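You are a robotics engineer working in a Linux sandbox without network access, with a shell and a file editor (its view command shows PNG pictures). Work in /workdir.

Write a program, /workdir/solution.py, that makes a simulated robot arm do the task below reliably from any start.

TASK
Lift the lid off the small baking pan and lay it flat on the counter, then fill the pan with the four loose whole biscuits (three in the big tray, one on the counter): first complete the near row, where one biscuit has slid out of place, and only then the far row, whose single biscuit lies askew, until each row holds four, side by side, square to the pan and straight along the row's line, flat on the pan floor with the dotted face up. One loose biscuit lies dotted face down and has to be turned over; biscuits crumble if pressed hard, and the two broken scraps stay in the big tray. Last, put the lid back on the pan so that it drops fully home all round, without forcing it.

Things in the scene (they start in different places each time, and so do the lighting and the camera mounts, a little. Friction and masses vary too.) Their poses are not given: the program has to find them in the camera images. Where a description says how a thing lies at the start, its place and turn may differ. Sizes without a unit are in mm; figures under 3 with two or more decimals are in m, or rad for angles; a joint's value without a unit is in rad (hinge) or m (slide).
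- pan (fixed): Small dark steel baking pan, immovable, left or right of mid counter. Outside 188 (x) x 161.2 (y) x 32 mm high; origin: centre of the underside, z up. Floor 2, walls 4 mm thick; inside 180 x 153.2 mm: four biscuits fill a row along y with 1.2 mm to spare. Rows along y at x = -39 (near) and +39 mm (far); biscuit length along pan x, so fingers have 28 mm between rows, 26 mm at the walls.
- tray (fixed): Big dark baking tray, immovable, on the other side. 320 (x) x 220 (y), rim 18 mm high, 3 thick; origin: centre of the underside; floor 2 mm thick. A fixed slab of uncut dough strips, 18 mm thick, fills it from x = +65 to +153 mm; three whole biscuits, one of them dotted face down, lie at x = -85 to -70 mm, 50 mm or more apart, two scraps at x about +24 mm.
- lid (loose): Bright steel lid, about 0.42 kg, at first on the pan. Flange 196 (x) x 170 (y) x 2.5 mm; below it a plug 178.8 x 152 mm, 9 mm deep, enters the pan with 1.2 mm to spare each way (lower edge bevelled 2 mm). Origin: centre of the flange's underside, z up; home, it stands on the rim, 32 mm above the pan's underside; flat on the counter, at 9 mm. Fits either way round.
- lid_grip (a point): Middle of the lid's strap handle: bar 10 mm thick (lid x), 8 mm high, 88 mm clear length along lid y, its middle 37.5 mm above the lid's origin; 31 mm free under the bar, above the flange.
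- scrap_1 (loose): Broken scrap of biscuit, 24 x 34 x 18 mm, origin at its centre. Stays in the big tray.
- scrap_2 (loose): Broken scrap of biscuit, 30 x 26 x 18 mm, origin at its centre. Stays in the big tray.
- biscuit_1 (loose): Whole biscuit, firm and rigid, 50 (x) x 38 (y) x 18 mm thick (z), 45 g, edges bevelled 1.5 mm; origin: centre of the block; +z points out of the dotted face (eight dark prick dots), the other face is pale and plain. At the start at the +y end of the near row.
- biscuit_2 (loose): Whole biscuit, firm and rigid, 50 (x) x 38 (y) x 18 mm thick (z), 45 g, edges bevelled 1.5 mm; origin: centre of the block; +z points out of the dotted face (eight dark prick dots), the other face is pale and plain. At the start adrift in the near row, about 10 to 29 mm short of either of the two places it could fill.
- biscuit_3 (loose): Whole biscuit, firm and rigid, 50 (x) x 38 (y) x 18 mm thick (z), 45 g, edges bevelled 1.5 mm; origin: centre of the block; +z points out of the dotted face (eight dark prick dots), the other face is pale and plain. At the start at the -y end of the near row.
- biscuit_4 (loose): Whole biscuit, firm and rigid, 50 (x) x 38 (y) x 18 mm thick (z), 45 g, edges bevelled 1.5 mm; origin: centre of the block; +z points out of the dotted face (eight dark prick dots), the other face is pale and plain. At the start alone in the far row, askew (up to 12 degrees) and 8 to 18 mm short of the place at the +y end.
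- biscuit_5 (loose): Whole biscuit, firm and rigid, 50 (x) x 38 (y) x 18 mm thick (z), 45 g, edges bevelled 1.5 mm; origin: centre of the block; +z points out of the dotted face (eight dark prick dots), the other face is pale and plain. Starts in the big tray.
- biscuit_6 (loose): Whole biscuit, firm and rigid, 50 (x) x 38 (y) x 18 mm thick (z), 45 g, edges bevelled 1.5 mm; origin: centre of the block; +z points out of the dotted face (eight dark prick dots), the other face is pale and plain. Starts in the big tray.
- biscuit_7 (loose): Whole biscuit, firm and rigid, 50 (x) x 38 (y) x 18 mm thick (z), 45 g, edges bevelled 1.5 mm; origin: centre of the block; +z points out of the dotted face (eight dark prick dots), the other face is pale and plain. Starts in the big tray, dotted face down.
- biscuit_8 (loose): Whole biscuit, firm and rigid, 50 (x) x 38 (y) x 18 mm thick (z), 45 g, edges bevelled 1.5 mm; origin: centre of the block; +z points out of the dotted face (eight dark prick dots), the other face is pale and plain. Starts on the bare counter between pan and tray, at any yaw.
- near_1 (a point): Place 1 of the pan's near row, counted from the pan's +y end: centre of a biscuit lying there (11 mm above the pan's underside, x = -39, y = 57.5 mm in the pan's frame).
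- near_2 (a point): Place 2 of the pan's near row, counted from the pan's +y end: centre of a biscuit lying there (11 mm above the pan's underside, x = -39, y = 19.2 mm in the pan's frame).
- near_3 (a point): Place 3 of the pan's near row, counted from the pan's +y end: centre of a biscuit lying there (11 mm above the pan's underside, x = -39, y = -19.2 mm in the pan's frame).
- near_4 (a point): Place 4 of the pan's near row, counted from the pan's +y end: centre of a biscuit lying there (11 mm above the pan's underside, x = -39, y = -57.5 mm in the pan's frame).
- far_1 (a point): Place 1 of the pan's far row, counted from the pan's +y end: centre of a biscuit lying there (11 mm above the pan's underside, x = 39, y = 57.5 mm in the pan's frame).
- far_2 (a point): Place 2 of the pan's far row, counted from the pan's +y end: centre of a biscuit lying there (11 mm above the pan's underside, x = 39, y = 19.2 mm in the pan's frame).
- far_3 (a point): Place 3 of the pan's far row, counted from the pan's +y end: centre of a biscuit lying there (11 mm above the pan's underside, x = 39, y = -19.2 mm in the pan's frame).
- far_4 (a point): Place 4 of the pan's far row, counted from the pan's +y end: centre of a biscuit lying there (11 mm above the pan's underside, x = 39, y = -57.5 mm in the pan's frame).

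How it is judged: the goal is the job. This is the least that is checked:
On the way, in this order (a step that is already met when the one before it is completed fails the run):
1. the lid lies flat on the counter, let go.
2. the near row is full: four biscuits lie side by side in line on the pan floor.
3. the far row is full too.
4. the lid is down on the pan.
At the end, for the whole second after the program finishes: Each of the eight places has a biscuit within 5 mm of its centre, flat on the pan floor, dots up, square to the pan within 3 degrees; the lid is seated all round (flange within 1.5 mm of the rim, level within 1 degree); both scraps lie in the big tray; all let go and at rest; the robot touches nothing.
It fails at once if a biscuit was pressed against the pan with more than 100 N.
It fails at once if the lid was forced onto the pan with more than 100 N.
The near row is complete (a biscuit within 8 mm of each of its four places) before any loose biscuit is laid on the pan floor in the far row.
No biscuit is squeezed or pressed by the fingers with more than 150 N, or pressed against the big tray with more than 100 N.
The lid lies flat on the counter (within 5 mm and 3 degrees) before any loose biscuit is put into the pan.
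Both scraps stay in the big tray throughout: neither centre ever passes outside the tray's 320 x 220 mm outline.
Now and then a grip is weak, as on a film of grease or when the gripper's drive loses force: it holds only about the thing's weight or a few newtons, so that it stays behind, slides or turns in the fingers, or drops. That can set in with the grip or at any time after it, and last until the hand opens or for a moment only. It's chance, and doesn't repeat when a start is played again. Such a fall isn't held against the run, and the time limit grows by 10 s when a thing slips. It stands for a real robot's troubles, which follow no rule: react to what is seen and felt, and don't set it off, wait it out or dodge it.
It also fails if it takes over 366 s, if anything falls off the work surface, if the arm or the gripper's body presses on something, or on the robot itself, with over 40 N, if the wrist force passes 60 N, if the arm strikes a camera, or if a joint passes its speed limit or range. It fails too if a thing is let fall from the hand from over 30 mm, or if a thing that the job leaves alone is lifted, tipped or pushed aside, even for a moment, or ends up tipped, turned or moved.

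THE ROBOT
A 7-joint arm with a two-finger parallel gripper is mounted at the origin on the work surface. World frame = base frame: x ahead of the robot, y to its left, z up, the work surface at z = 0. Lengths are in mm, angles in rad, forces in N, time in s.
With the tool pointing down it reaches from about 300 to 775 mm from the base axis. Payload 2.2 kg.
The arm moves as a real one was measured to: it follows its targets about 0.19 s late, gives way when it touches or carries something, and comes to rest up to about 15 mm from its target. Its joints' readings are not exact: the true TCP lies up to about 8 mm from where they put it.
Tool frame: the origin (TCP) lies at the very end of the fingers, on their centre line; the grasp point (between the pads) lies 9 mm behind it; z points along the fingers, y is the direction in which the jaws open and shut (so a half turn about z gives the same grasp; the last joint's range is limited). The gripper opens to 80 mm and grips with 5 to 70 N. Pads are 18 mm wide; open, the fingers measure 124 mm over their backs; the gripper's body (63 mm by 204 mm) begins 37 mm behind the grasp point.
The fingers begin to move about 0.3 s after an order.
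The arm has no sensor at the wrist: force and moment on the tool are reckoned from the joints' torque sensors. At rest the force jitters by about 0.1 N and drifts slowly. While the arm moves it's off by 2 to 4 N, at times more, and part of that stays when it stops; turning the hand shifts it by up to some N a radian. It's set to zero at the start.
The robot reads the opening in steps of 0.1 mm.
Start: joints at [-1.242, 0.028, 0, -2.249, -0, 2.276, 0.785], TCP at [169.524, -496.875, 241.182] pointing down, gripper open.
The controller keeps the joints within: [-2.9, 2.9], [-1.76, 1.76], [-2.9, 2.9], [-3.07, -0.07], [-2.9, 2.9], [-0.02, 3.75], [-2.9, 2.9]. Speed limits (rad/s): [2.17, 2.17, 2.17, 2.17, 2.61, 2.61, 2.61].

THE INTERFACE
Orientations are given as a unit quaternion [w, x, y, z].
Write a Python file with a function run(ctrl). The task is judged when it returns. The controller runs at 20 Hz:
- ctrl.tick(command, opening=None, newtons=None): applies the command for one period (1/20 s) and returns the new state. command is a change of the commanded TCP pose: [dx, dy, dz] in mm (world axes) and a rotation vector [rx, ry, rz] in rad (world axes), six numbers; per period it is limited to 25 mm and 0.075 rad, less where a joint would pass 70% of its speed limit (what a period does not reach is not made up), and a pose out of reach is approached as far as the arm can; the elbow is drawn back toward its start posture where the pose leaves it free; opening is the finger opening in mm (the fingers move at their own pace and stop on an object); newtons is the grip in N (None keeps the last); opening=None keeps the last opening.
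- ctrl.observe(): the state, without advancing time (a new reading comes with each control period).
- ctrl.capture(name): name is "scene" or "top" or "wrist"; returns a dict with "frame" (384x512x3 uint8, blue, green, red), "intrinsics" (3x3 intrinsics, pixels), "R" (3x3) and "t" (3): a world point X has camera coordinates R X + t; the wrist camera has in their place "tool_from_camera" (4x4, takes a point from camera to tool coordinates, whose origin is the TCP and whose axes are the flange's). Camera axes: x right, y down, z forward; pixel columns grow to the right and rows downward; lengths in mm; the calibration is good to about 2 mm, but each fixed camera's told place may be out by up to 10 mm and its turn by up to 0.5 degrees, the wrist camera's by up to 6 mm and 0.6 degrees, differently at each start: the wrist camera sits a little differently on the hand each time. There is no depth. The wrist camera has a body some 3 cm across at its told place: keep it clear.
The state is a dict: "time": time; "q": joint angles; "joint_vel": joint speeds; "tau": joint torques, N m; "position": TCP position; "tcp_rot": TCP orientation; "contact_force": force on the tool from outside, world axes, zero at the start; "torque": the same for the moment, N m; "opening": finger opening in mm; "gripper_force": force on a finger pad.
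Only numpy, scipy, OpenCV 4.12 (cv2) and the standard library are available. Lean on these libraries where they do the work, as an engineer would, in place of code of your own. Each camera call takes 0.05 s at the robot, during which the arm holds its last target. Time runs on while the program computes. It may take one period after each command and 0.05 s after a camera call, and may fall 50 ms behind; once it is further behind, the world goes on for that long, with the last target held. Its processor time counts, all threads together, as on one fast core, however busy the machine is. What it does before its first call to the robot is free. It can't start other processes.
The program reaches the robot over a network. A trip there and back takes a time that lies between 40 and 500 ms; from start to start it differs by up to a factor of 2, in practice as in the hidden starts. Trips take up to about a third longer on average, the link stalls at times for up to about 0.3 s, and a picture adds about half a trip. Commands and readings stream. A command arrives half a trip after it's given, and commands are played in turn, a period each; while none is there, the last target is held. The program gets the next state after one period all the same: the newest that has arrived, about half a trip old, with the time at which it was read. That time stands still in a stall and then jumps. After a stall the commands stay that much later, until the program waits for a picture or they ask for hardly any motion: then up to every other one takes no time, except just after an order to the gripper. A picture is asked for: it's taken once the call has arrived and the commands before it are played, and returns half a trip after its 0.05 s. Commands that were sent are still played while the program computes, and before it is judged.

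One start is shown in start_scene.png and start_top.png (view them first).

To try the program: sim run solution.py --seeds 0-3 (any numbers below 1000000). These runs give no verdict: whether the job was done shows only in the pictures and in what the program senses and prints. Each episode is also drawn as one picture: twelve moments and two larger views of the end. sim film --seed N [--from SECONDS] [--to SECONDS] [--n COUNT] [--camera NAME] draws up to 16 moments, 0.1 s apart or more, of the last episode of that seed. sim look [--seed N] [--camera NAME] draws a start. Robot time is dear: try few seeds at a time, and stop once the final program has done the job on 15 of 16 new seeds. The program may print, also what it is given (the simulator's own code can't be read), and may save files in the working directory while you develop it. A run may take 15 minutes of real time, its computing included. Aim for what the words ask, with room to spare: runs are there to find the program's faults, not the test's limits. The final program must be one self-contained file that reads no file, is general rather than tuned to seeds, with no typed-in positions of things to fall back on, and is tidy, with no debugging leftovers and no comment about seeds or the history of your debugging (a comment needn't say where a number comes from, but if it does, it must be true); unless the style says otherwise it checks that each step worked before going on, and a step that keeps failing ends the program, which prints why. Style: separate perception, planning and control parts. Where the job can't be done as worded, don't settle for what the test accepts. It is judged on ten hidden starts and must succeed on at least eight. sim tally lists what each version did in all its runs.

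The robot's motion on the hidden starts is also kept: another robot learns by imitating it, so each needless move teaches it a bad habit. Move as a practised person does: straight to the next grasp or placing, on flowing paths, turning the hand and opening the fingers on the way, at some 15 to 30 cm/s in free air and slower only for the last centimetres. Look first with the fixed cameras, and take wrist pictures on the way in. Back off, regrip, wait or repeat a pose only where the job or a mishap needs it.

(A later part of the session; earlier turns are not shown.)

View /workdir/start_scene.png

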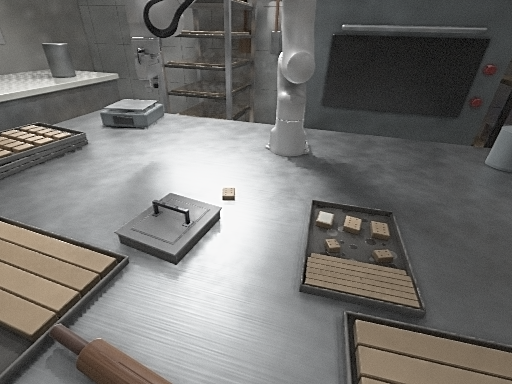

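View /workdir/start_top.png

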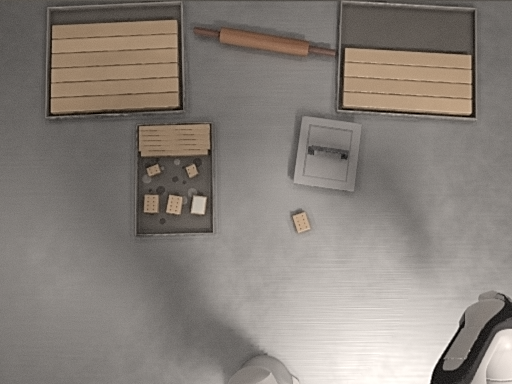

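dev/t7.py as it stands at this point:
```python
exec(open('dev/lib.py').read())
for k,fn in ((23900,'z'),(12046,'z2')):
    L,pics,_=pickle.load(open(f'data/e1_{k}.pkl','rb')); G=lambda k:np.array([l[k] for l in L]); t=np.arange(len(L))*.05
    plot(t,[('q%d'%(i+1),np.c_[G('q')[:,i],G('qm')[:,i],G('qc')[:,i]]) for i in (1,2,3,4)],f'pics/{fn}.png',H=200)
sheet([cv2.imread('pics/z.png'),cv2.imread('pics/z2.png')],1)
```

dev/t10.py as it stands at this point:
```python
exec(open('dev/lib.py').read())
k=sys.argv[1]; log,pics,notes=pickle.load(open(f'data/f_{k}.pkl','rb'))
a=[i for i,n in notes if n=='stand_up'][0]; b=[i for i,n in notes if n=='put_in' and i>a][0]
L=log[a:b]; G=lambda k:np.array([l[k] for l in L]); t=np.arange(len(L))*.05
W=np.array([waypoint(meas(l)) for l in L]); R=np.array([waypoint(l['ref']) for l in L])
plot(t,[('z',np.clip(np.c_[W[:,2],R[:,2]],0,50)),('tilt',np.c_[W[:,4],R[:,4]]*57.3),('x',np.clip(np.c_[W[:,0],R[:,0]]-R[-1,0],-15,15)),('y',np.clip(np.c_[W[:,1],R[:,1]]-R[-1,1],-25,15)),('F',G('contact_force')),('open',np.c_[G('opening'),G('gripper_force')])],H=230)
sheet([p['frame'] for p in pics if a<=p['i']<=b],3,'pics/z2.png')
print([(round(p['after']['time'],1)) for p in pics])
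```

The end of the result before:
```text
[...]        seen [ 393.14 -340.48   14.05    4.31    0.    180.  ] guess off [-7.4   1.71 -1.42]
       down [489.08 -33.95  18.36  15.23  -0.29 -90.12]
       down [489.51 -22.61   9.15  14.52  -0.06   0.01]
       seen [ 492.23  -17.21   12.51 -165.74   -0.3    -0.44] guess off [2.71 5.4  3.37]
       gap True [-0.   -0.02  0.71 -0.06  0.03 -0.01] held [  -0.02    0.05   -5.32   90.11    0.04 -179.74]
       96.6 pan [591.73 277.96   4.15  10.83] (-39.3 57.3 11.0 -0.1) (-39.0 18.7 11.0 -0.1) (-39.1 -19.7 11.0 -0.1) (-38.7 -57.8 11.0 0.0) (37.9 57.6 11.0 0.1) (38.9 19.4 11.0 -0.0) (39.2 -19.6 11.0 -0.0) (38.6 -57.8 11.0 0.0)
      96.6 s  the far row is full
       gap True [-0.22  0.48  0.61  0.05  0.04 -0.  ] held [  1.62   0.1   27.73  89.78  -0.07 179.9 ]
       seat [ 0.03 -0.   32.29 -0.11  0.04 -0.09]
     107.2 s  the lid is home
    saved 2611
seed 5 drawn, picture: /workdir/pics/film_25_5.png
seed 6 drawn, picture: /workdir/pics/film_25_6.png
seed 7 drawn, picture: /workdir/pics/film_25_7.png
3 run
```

```bash
cd /workdir; cat > dev/t12.py <<'E'
exec(open('dev/lib.py').read())
k=sys.argv[1]; log,pics,notes=pickle.load(open(f'data/f_{k}.pkl','rb'))
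for a,b,fn in ((0,700,'z'),(1050,1800,'z2')):
    L=log[a:b]; G=lambda k:np.array([l[k] for l in L]); t=np.arange(len(L))*.05
    W=np.array([waypoint(meas(l)) for l in L]); R=np.array([waypoint(l['ref']) for l in L])
    plot(t,[('z',np.clip(np.c_[W[:,2],R[:,2]],0,130)),('speed',np.c_[np.clip(np.linalg.norm(np.gradient(W[:,:3],.05,axis=0),axis=1),0,400),np.linalg.norm(np.gradient(R[:,:3],.05,axis=0),axis=1)]),('cmd',G('cmd')[:,:3]),('cmdr',G('cmd')[:,3:]),('F',G('contact_force')),('open',np.c_[G('opening'),G('gripper_force')])],f'pics/{fn}.png',H=220)
for k in sys.argv[1:]:
  log,pics,notes=pickle.load(open(f'data/f_{k}.pkl','rb'))
  print([(p['i'],round(np.linalg.norm(kinematics(p['after']['q'])[1][:3]@p['after']['joint_vel'])*1e3,1),round(np.linalg.norm(twist(meas(p['after']),log[p['i']-1]['ref'])[:3]),1)) for p in pics[2:]])
E
python3 dev/t12.py 2611 6179 | sed 's/np.float64//g'
```

View /workdir/pics/z.png

View /workdir/pics/z2.png

```text
[(77, (12.8), (1.4)), (77, (4.0), (1.5)), (216, (4.1), (3.8)), (216, (0.8), (3.8)), (323, (1.1), (3.2)), (366, (14.6), (0.9)), (366, (0.4), (0.7)), (468, (4.7), (1.4)), (468, (1.7), (1.3)), (550, (0.6), (4.2)), (663, (6.1), (3.9)), (663, (1.9), (3.9)), (719, (9.8), (0.6)), (719, (1.0), (0.9)), (835, (1.5), (0.7)), (899, (15.0), (2.5)), (899, (0.5), (2.5)), (963, (14.8), (0.4)), (963, (1.2), (1.0)), (1094, (3.4), (0.5)), (1159, (6.4), (3.4)), (1159, (0.1), (3.2)), (1218, (6.4), (1.2)), (1218, (1.2), (0.8)), (1409, (15.4), (1.4)), (1409, (0.9), (1.6)), (1556, (8.5), (1.6)), (1556, (0.8), (1.0)), (1643, (1.9), (1.9)), (1724, (6.9), (3.2)), (1724, (0.8), (2.6)), (1756, (0.8), (2.5)), (1848, (1.4), (4.8)), (1914, (8.1), (1.8)), (1914, (0.4), (1.3))]
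[(76, (9.6), (1.9)), (76, (0.8), (2.1)), (220, (3.3), (3.9)), (329, (4.6), (4.3)), (329, (1.2), (4.2)), (364, (0.4), (2.6)), (456, (3.1), (1.4)), (537, (0.4), (3.8)), (652, (1.1), (3.1)), (702, (5.7), (1.0)), (702, (1.1), (1.0)), (810, (3.1), (1.0)), (875, (8.5), (2.2)), (875, (0.8), (2.3)), (934, (5.8), (1.7)), (934, (0.6), (1.5)), (1060, (1.7), (1.0)), (1125, (2.7), (3.1)), (1179, (2.4), (2.0)), (1373, (3.3), (0.9)), (1523, (12.5), (2.0)), (1523, (0.8), (1.5)), (1608, (1.8), (1.9)), (1691, (8.7), (2.6)), (1691, (1.3), (2.7)), (1723, (0.9), (2.2)), (1818, (1.7), (4.7)), (1884, (4.5), (1.5)), (1884, (0.2), (1.3))]
```

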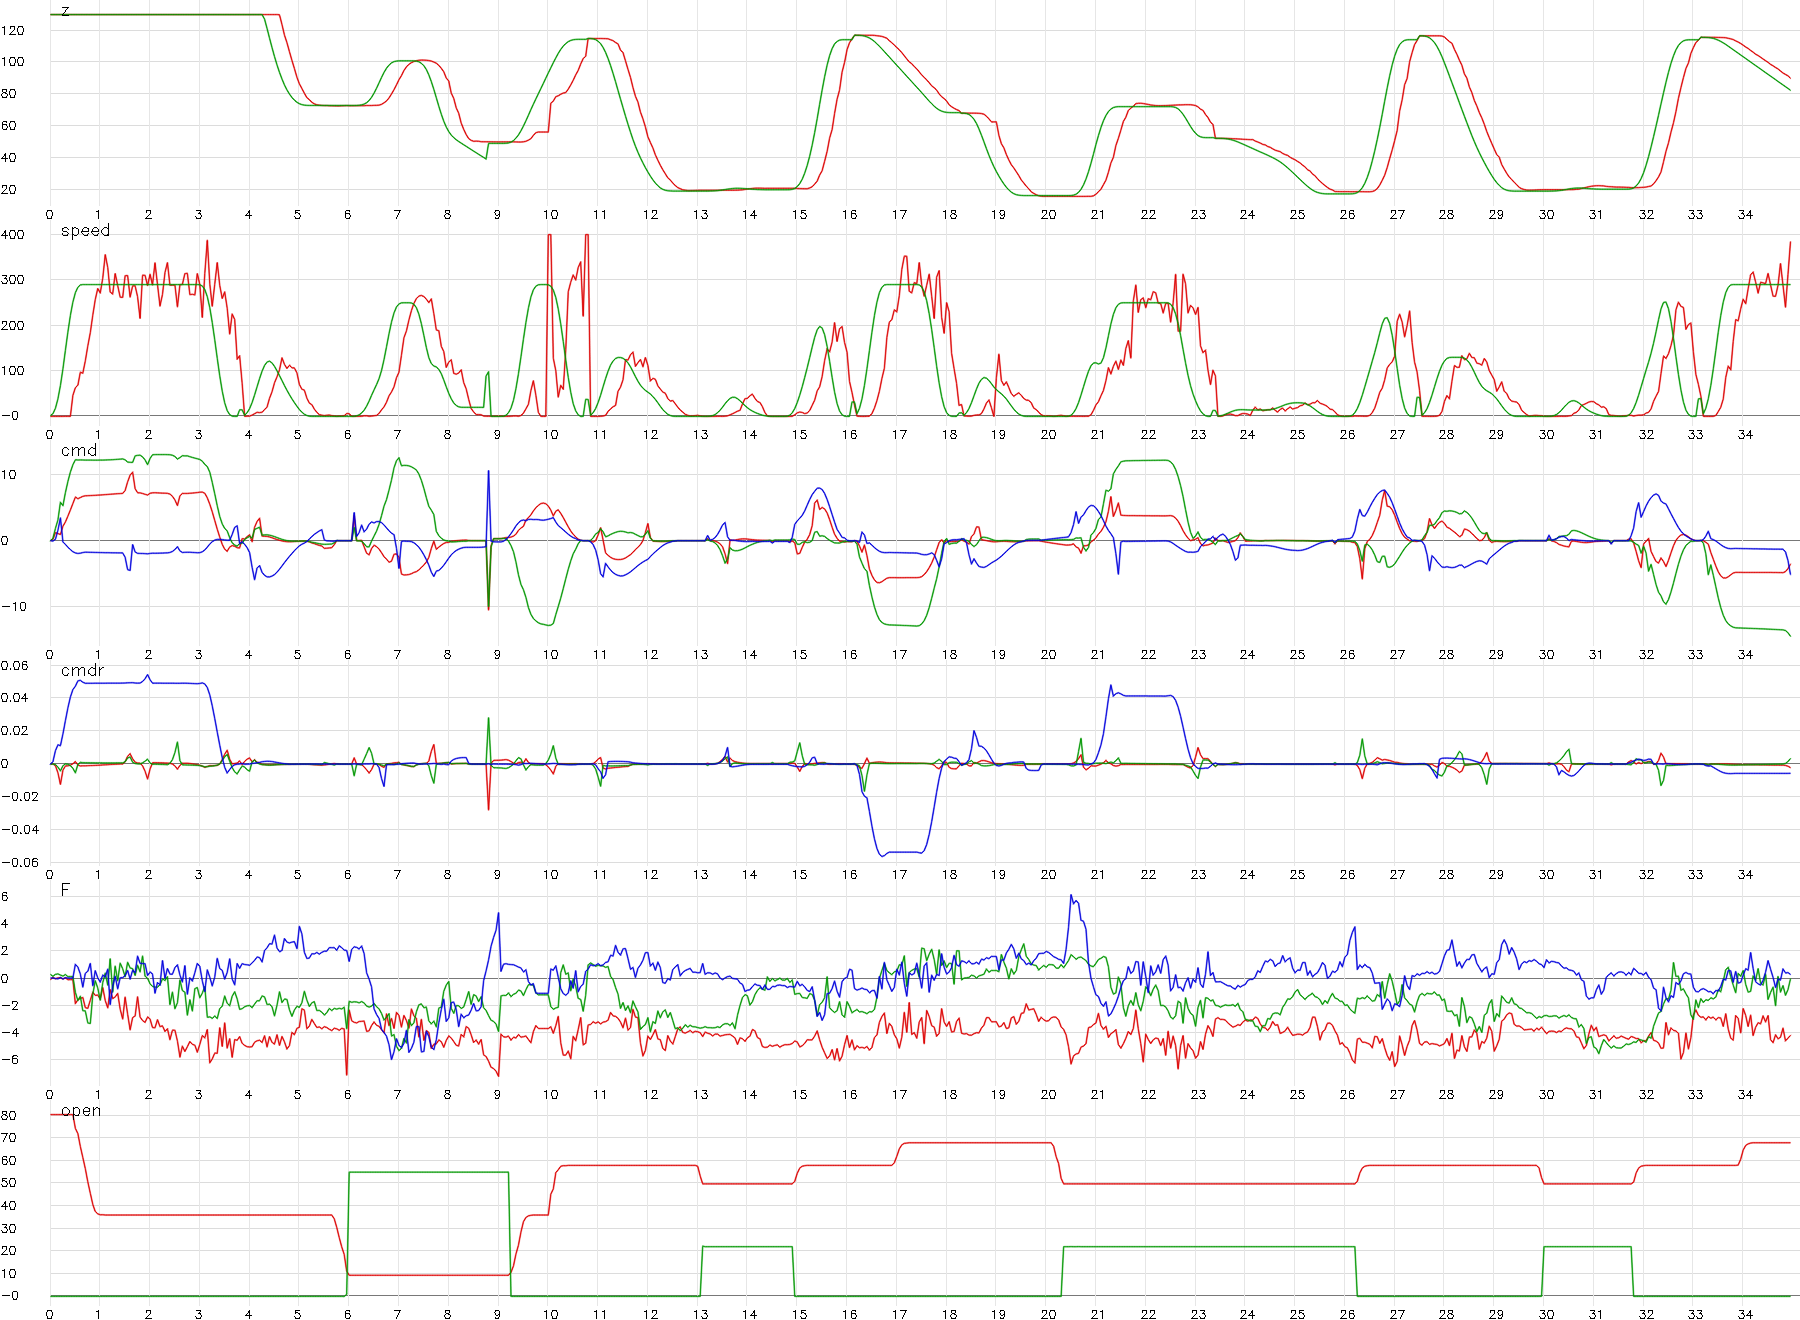

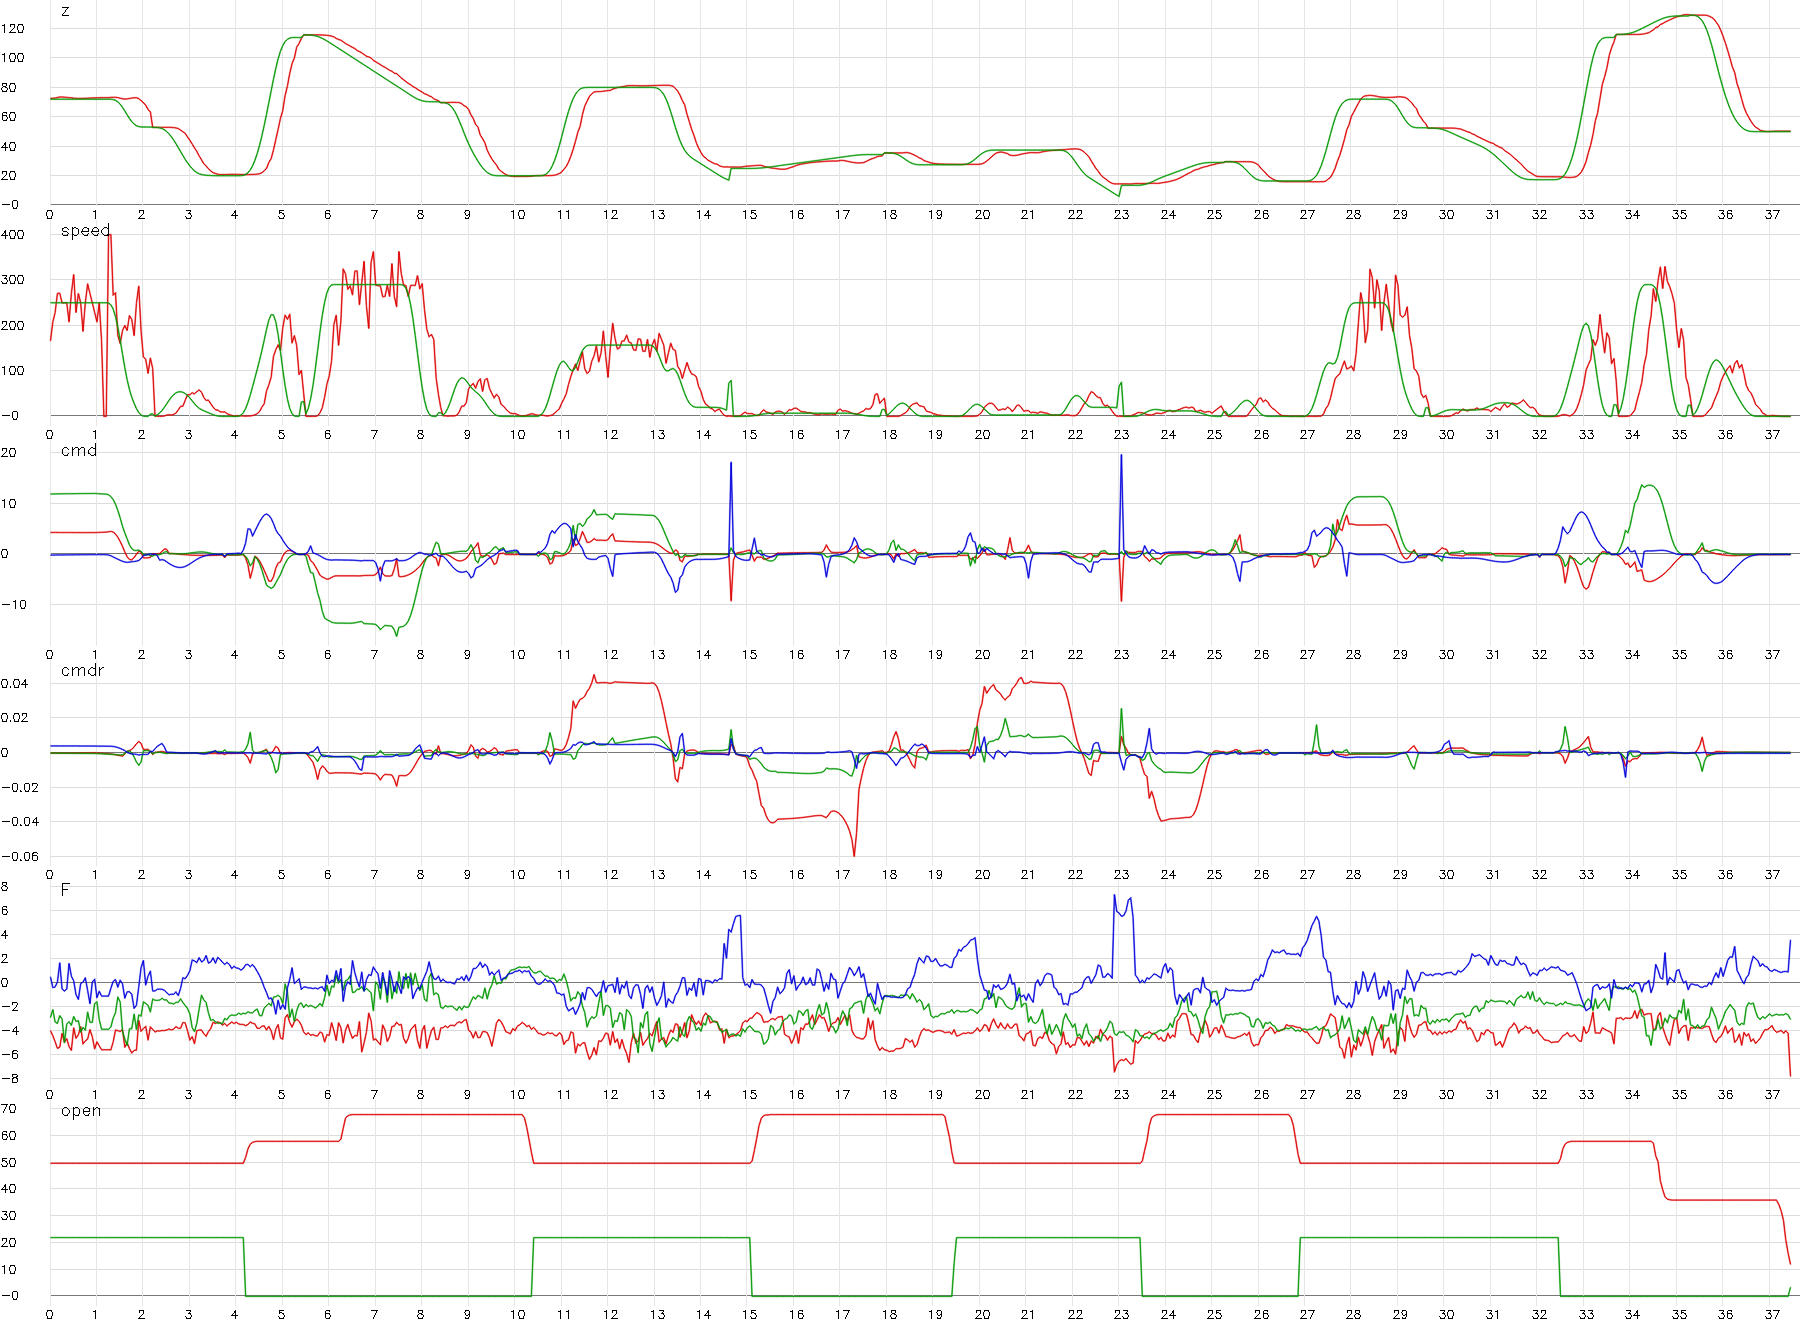

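```bash
cd /workdir; cat > dev/t13.py <<'E'
exec(open('dev/lib.py').read())
for k in (2611,6179,16478):
  log,pics,notes=pickle.load(open(f'data/f_{k}.pkl','rb'))
  S=[i for i,n in notes if n=='survey']; last={p['i']:p for p in pics}
  for s in S[1:4]:
    i=min(j for j in last if j>s); p=last[i]; l=log[i-1]; print(twist(meas(p['after']),l['ref'])*[1,1,1,57,57,57],twist(l['model'],l['ref'])[:3],l['err'][:3])
class Fake:
    def __init__(s,q):
        s.m=ArmModel(q); s.q=q.copy(); s.v=np.zeros(7); s.t=0; s.hist=[]; s.arm=None; s.out=deque([s.st()]*5,5)
    def st(s):
        T=kinematics(s.q)[0]; return dict(time=s.t,q=s.q.copy(),joint_vel=s.v.copy(),position=T[:3,3],tcp_rot=Rotation.from_matrix(T[:3,:3]).as_quat(scalar_first=True),contact_force=np.zeros(3),opening=50)
    def observe(s): return s.out[0]
    def tick(s,c,**k):
        A=ArmModel; fr=link_frames(s.q); fl=np.vstack([point_jacobian(fr,apply(fr[-1],FLANGE)),fr[:,:3,2].T]); K=np.diag(A.JOINT_STIFFNESS)+fl.T*A.FLANGE_STIFFNESS@fl; D=np.diag(A.JOINT_DAMPING)+fl.T*A.FLANGE_DAMPING@fl; M=.08*np.eye(7)
        for l,p,m in A.MASSES: J=point_jacobian(fr,apply(fr[l],p))*(np.arange(7)<=l); M+=m*J.T@J
        h=.0125; B=M/h+D+K*h/2; root=np.linalg.cholesky(np.linalg.inv(B)).T; J=kinematics(s.q)[1]
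        for _ in range(4):
            r=K@(s.arm.model.commanded-s.q)+A.BIAS-A.SAG*J[2]+M@s.v/h; f=lsq_linear(root,root@r,(-A.FRICTION,A.FRICTION),method='bvls').x; s.v=root.T@root@(r-f); s.q=s.q+s.v*h
        s.t+=.05; s.out.append(s.st()); return s.out[0]
def trial():
    f=Fake(START_JOINTS.copy()); a=f.arm=Arm(f); E=[]
    P=lambda x,y,z,yaw=90:np.r_[x,y,z,yaw*DEG,0,0]
    for g,h,sp in ((P(550,280,115),68,FAST),(P(510,300,20),55,FAST),(P(545,250,114),58,FAST),(P(440,-90,65,20),70,FAST),(P(440,-90,14,20),20,NEAR),(P(510,260,50),70,CARRY),(P(590,340,18),50,NEAR),(P(545,250,114),58,FAST),(P(400,-300,70),70,FAST)):
        a.follow(*route(a.point,g,h,sp)); a.hold(.15); p0=kinematics(f.q)[0]; [f.tick(0) for _ in range(8)]; p1=kinematics(f.q)[0]
        E.append((np.linalg.norm(twist(p1,hand_pose(g))[:3]),np.linalg.norm(twist(p1,p0)[:3]))); a.model.rest_at(f.q,0); a.error*=0; a.point=waypoint(a.model.pose)
    return np.array(E).T
for lag in (0,.04,.08,.12,.16):
    ArmModel.LAG=lag; print(lag,*trial())
E
OMP_NUM_THREADS=1 python3 dev/t13.py
```

```text
[ 1.19 -0.89  2.8  -0.03 -0.04  0.  ] [ 0.03  0.02 -0.05] [0.03 0.   0.06]
[ 1.89 -2.87  2.44 -0.05 -0.04 -0.08] [-0.04  0.09 -0.02] [ 0.07 -0.08  0.02]
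[ 0.52 -3.51  1.5  -0.04 -0.03 -0.07] [ 0.01  0.03 -0.04] [-0.01 -0.03  0.04]
[ 0.77 -3.8   1.7  -0.11 -0.   -0.07] [-0.07  0.08 -0.03] [ 0.07 -0.08  0.03]
[ 1.75 -1.72  2.96  0.02 -0.05 -0.07] [-0.08  0.08 -0.08] [ 0.1  -0.07  0.08]
[-0.31 -2.29  2.   -0.06 -0.1  -0.01] [-0.03  0.06 -0.05] [ 0.02 -0.04  0.05]
[-0.61 -0.45  0.48  0.08  0.18  0.01] [-0.02  0.04 -0.06] [ 0.02 -0.04  0.06]
[ 1.25  0.58  2.67  0.1  -0.05 -0.04] [ 0.05 -0.16 -0.02] [0.06 0.09 0.03]
[-2.01 -1.77  0.89  0.07  0.14 -0.06] [-0.02  0.03 -0.03] [ 0.02 -0.03  0.03]
0 [0.94 0.38 0.26 1.05 0.22 0.26 0.27 0.3  0.07] [1.57 0.14 0.69 0.31 0.01 0.15 0.16 0.   0.27]
0.04 [1.13 0.84 0.99 0.9  0.63 0.51 0.59 1.23 0.27] [1.7  0.22 0.78 0.22 0.13 0.14 0.36 0.15 0.66]
0.08 [1.01 1.1  1.45 0.68 0.87 0.6  0.74 1.72 0.42] [1.68 0.37 0.93 0.39 0.21 0.28 0.6  0.39 0.94]
0.12 [0.57 1.24 1.76 0.62 0.99 0.59 0.78 1.91 0.65] [1.49 0.57 0.85 0.36 0.36 0.47 0.84 0.73 0.92]
0.16 [0.14 1.28 2.07 0.86 1.09 0.57 0.75 1.99 0.96] [1.33 0.8  0.68 0.03 0.58 0.73 1.06 1.15 0.6 ]
```

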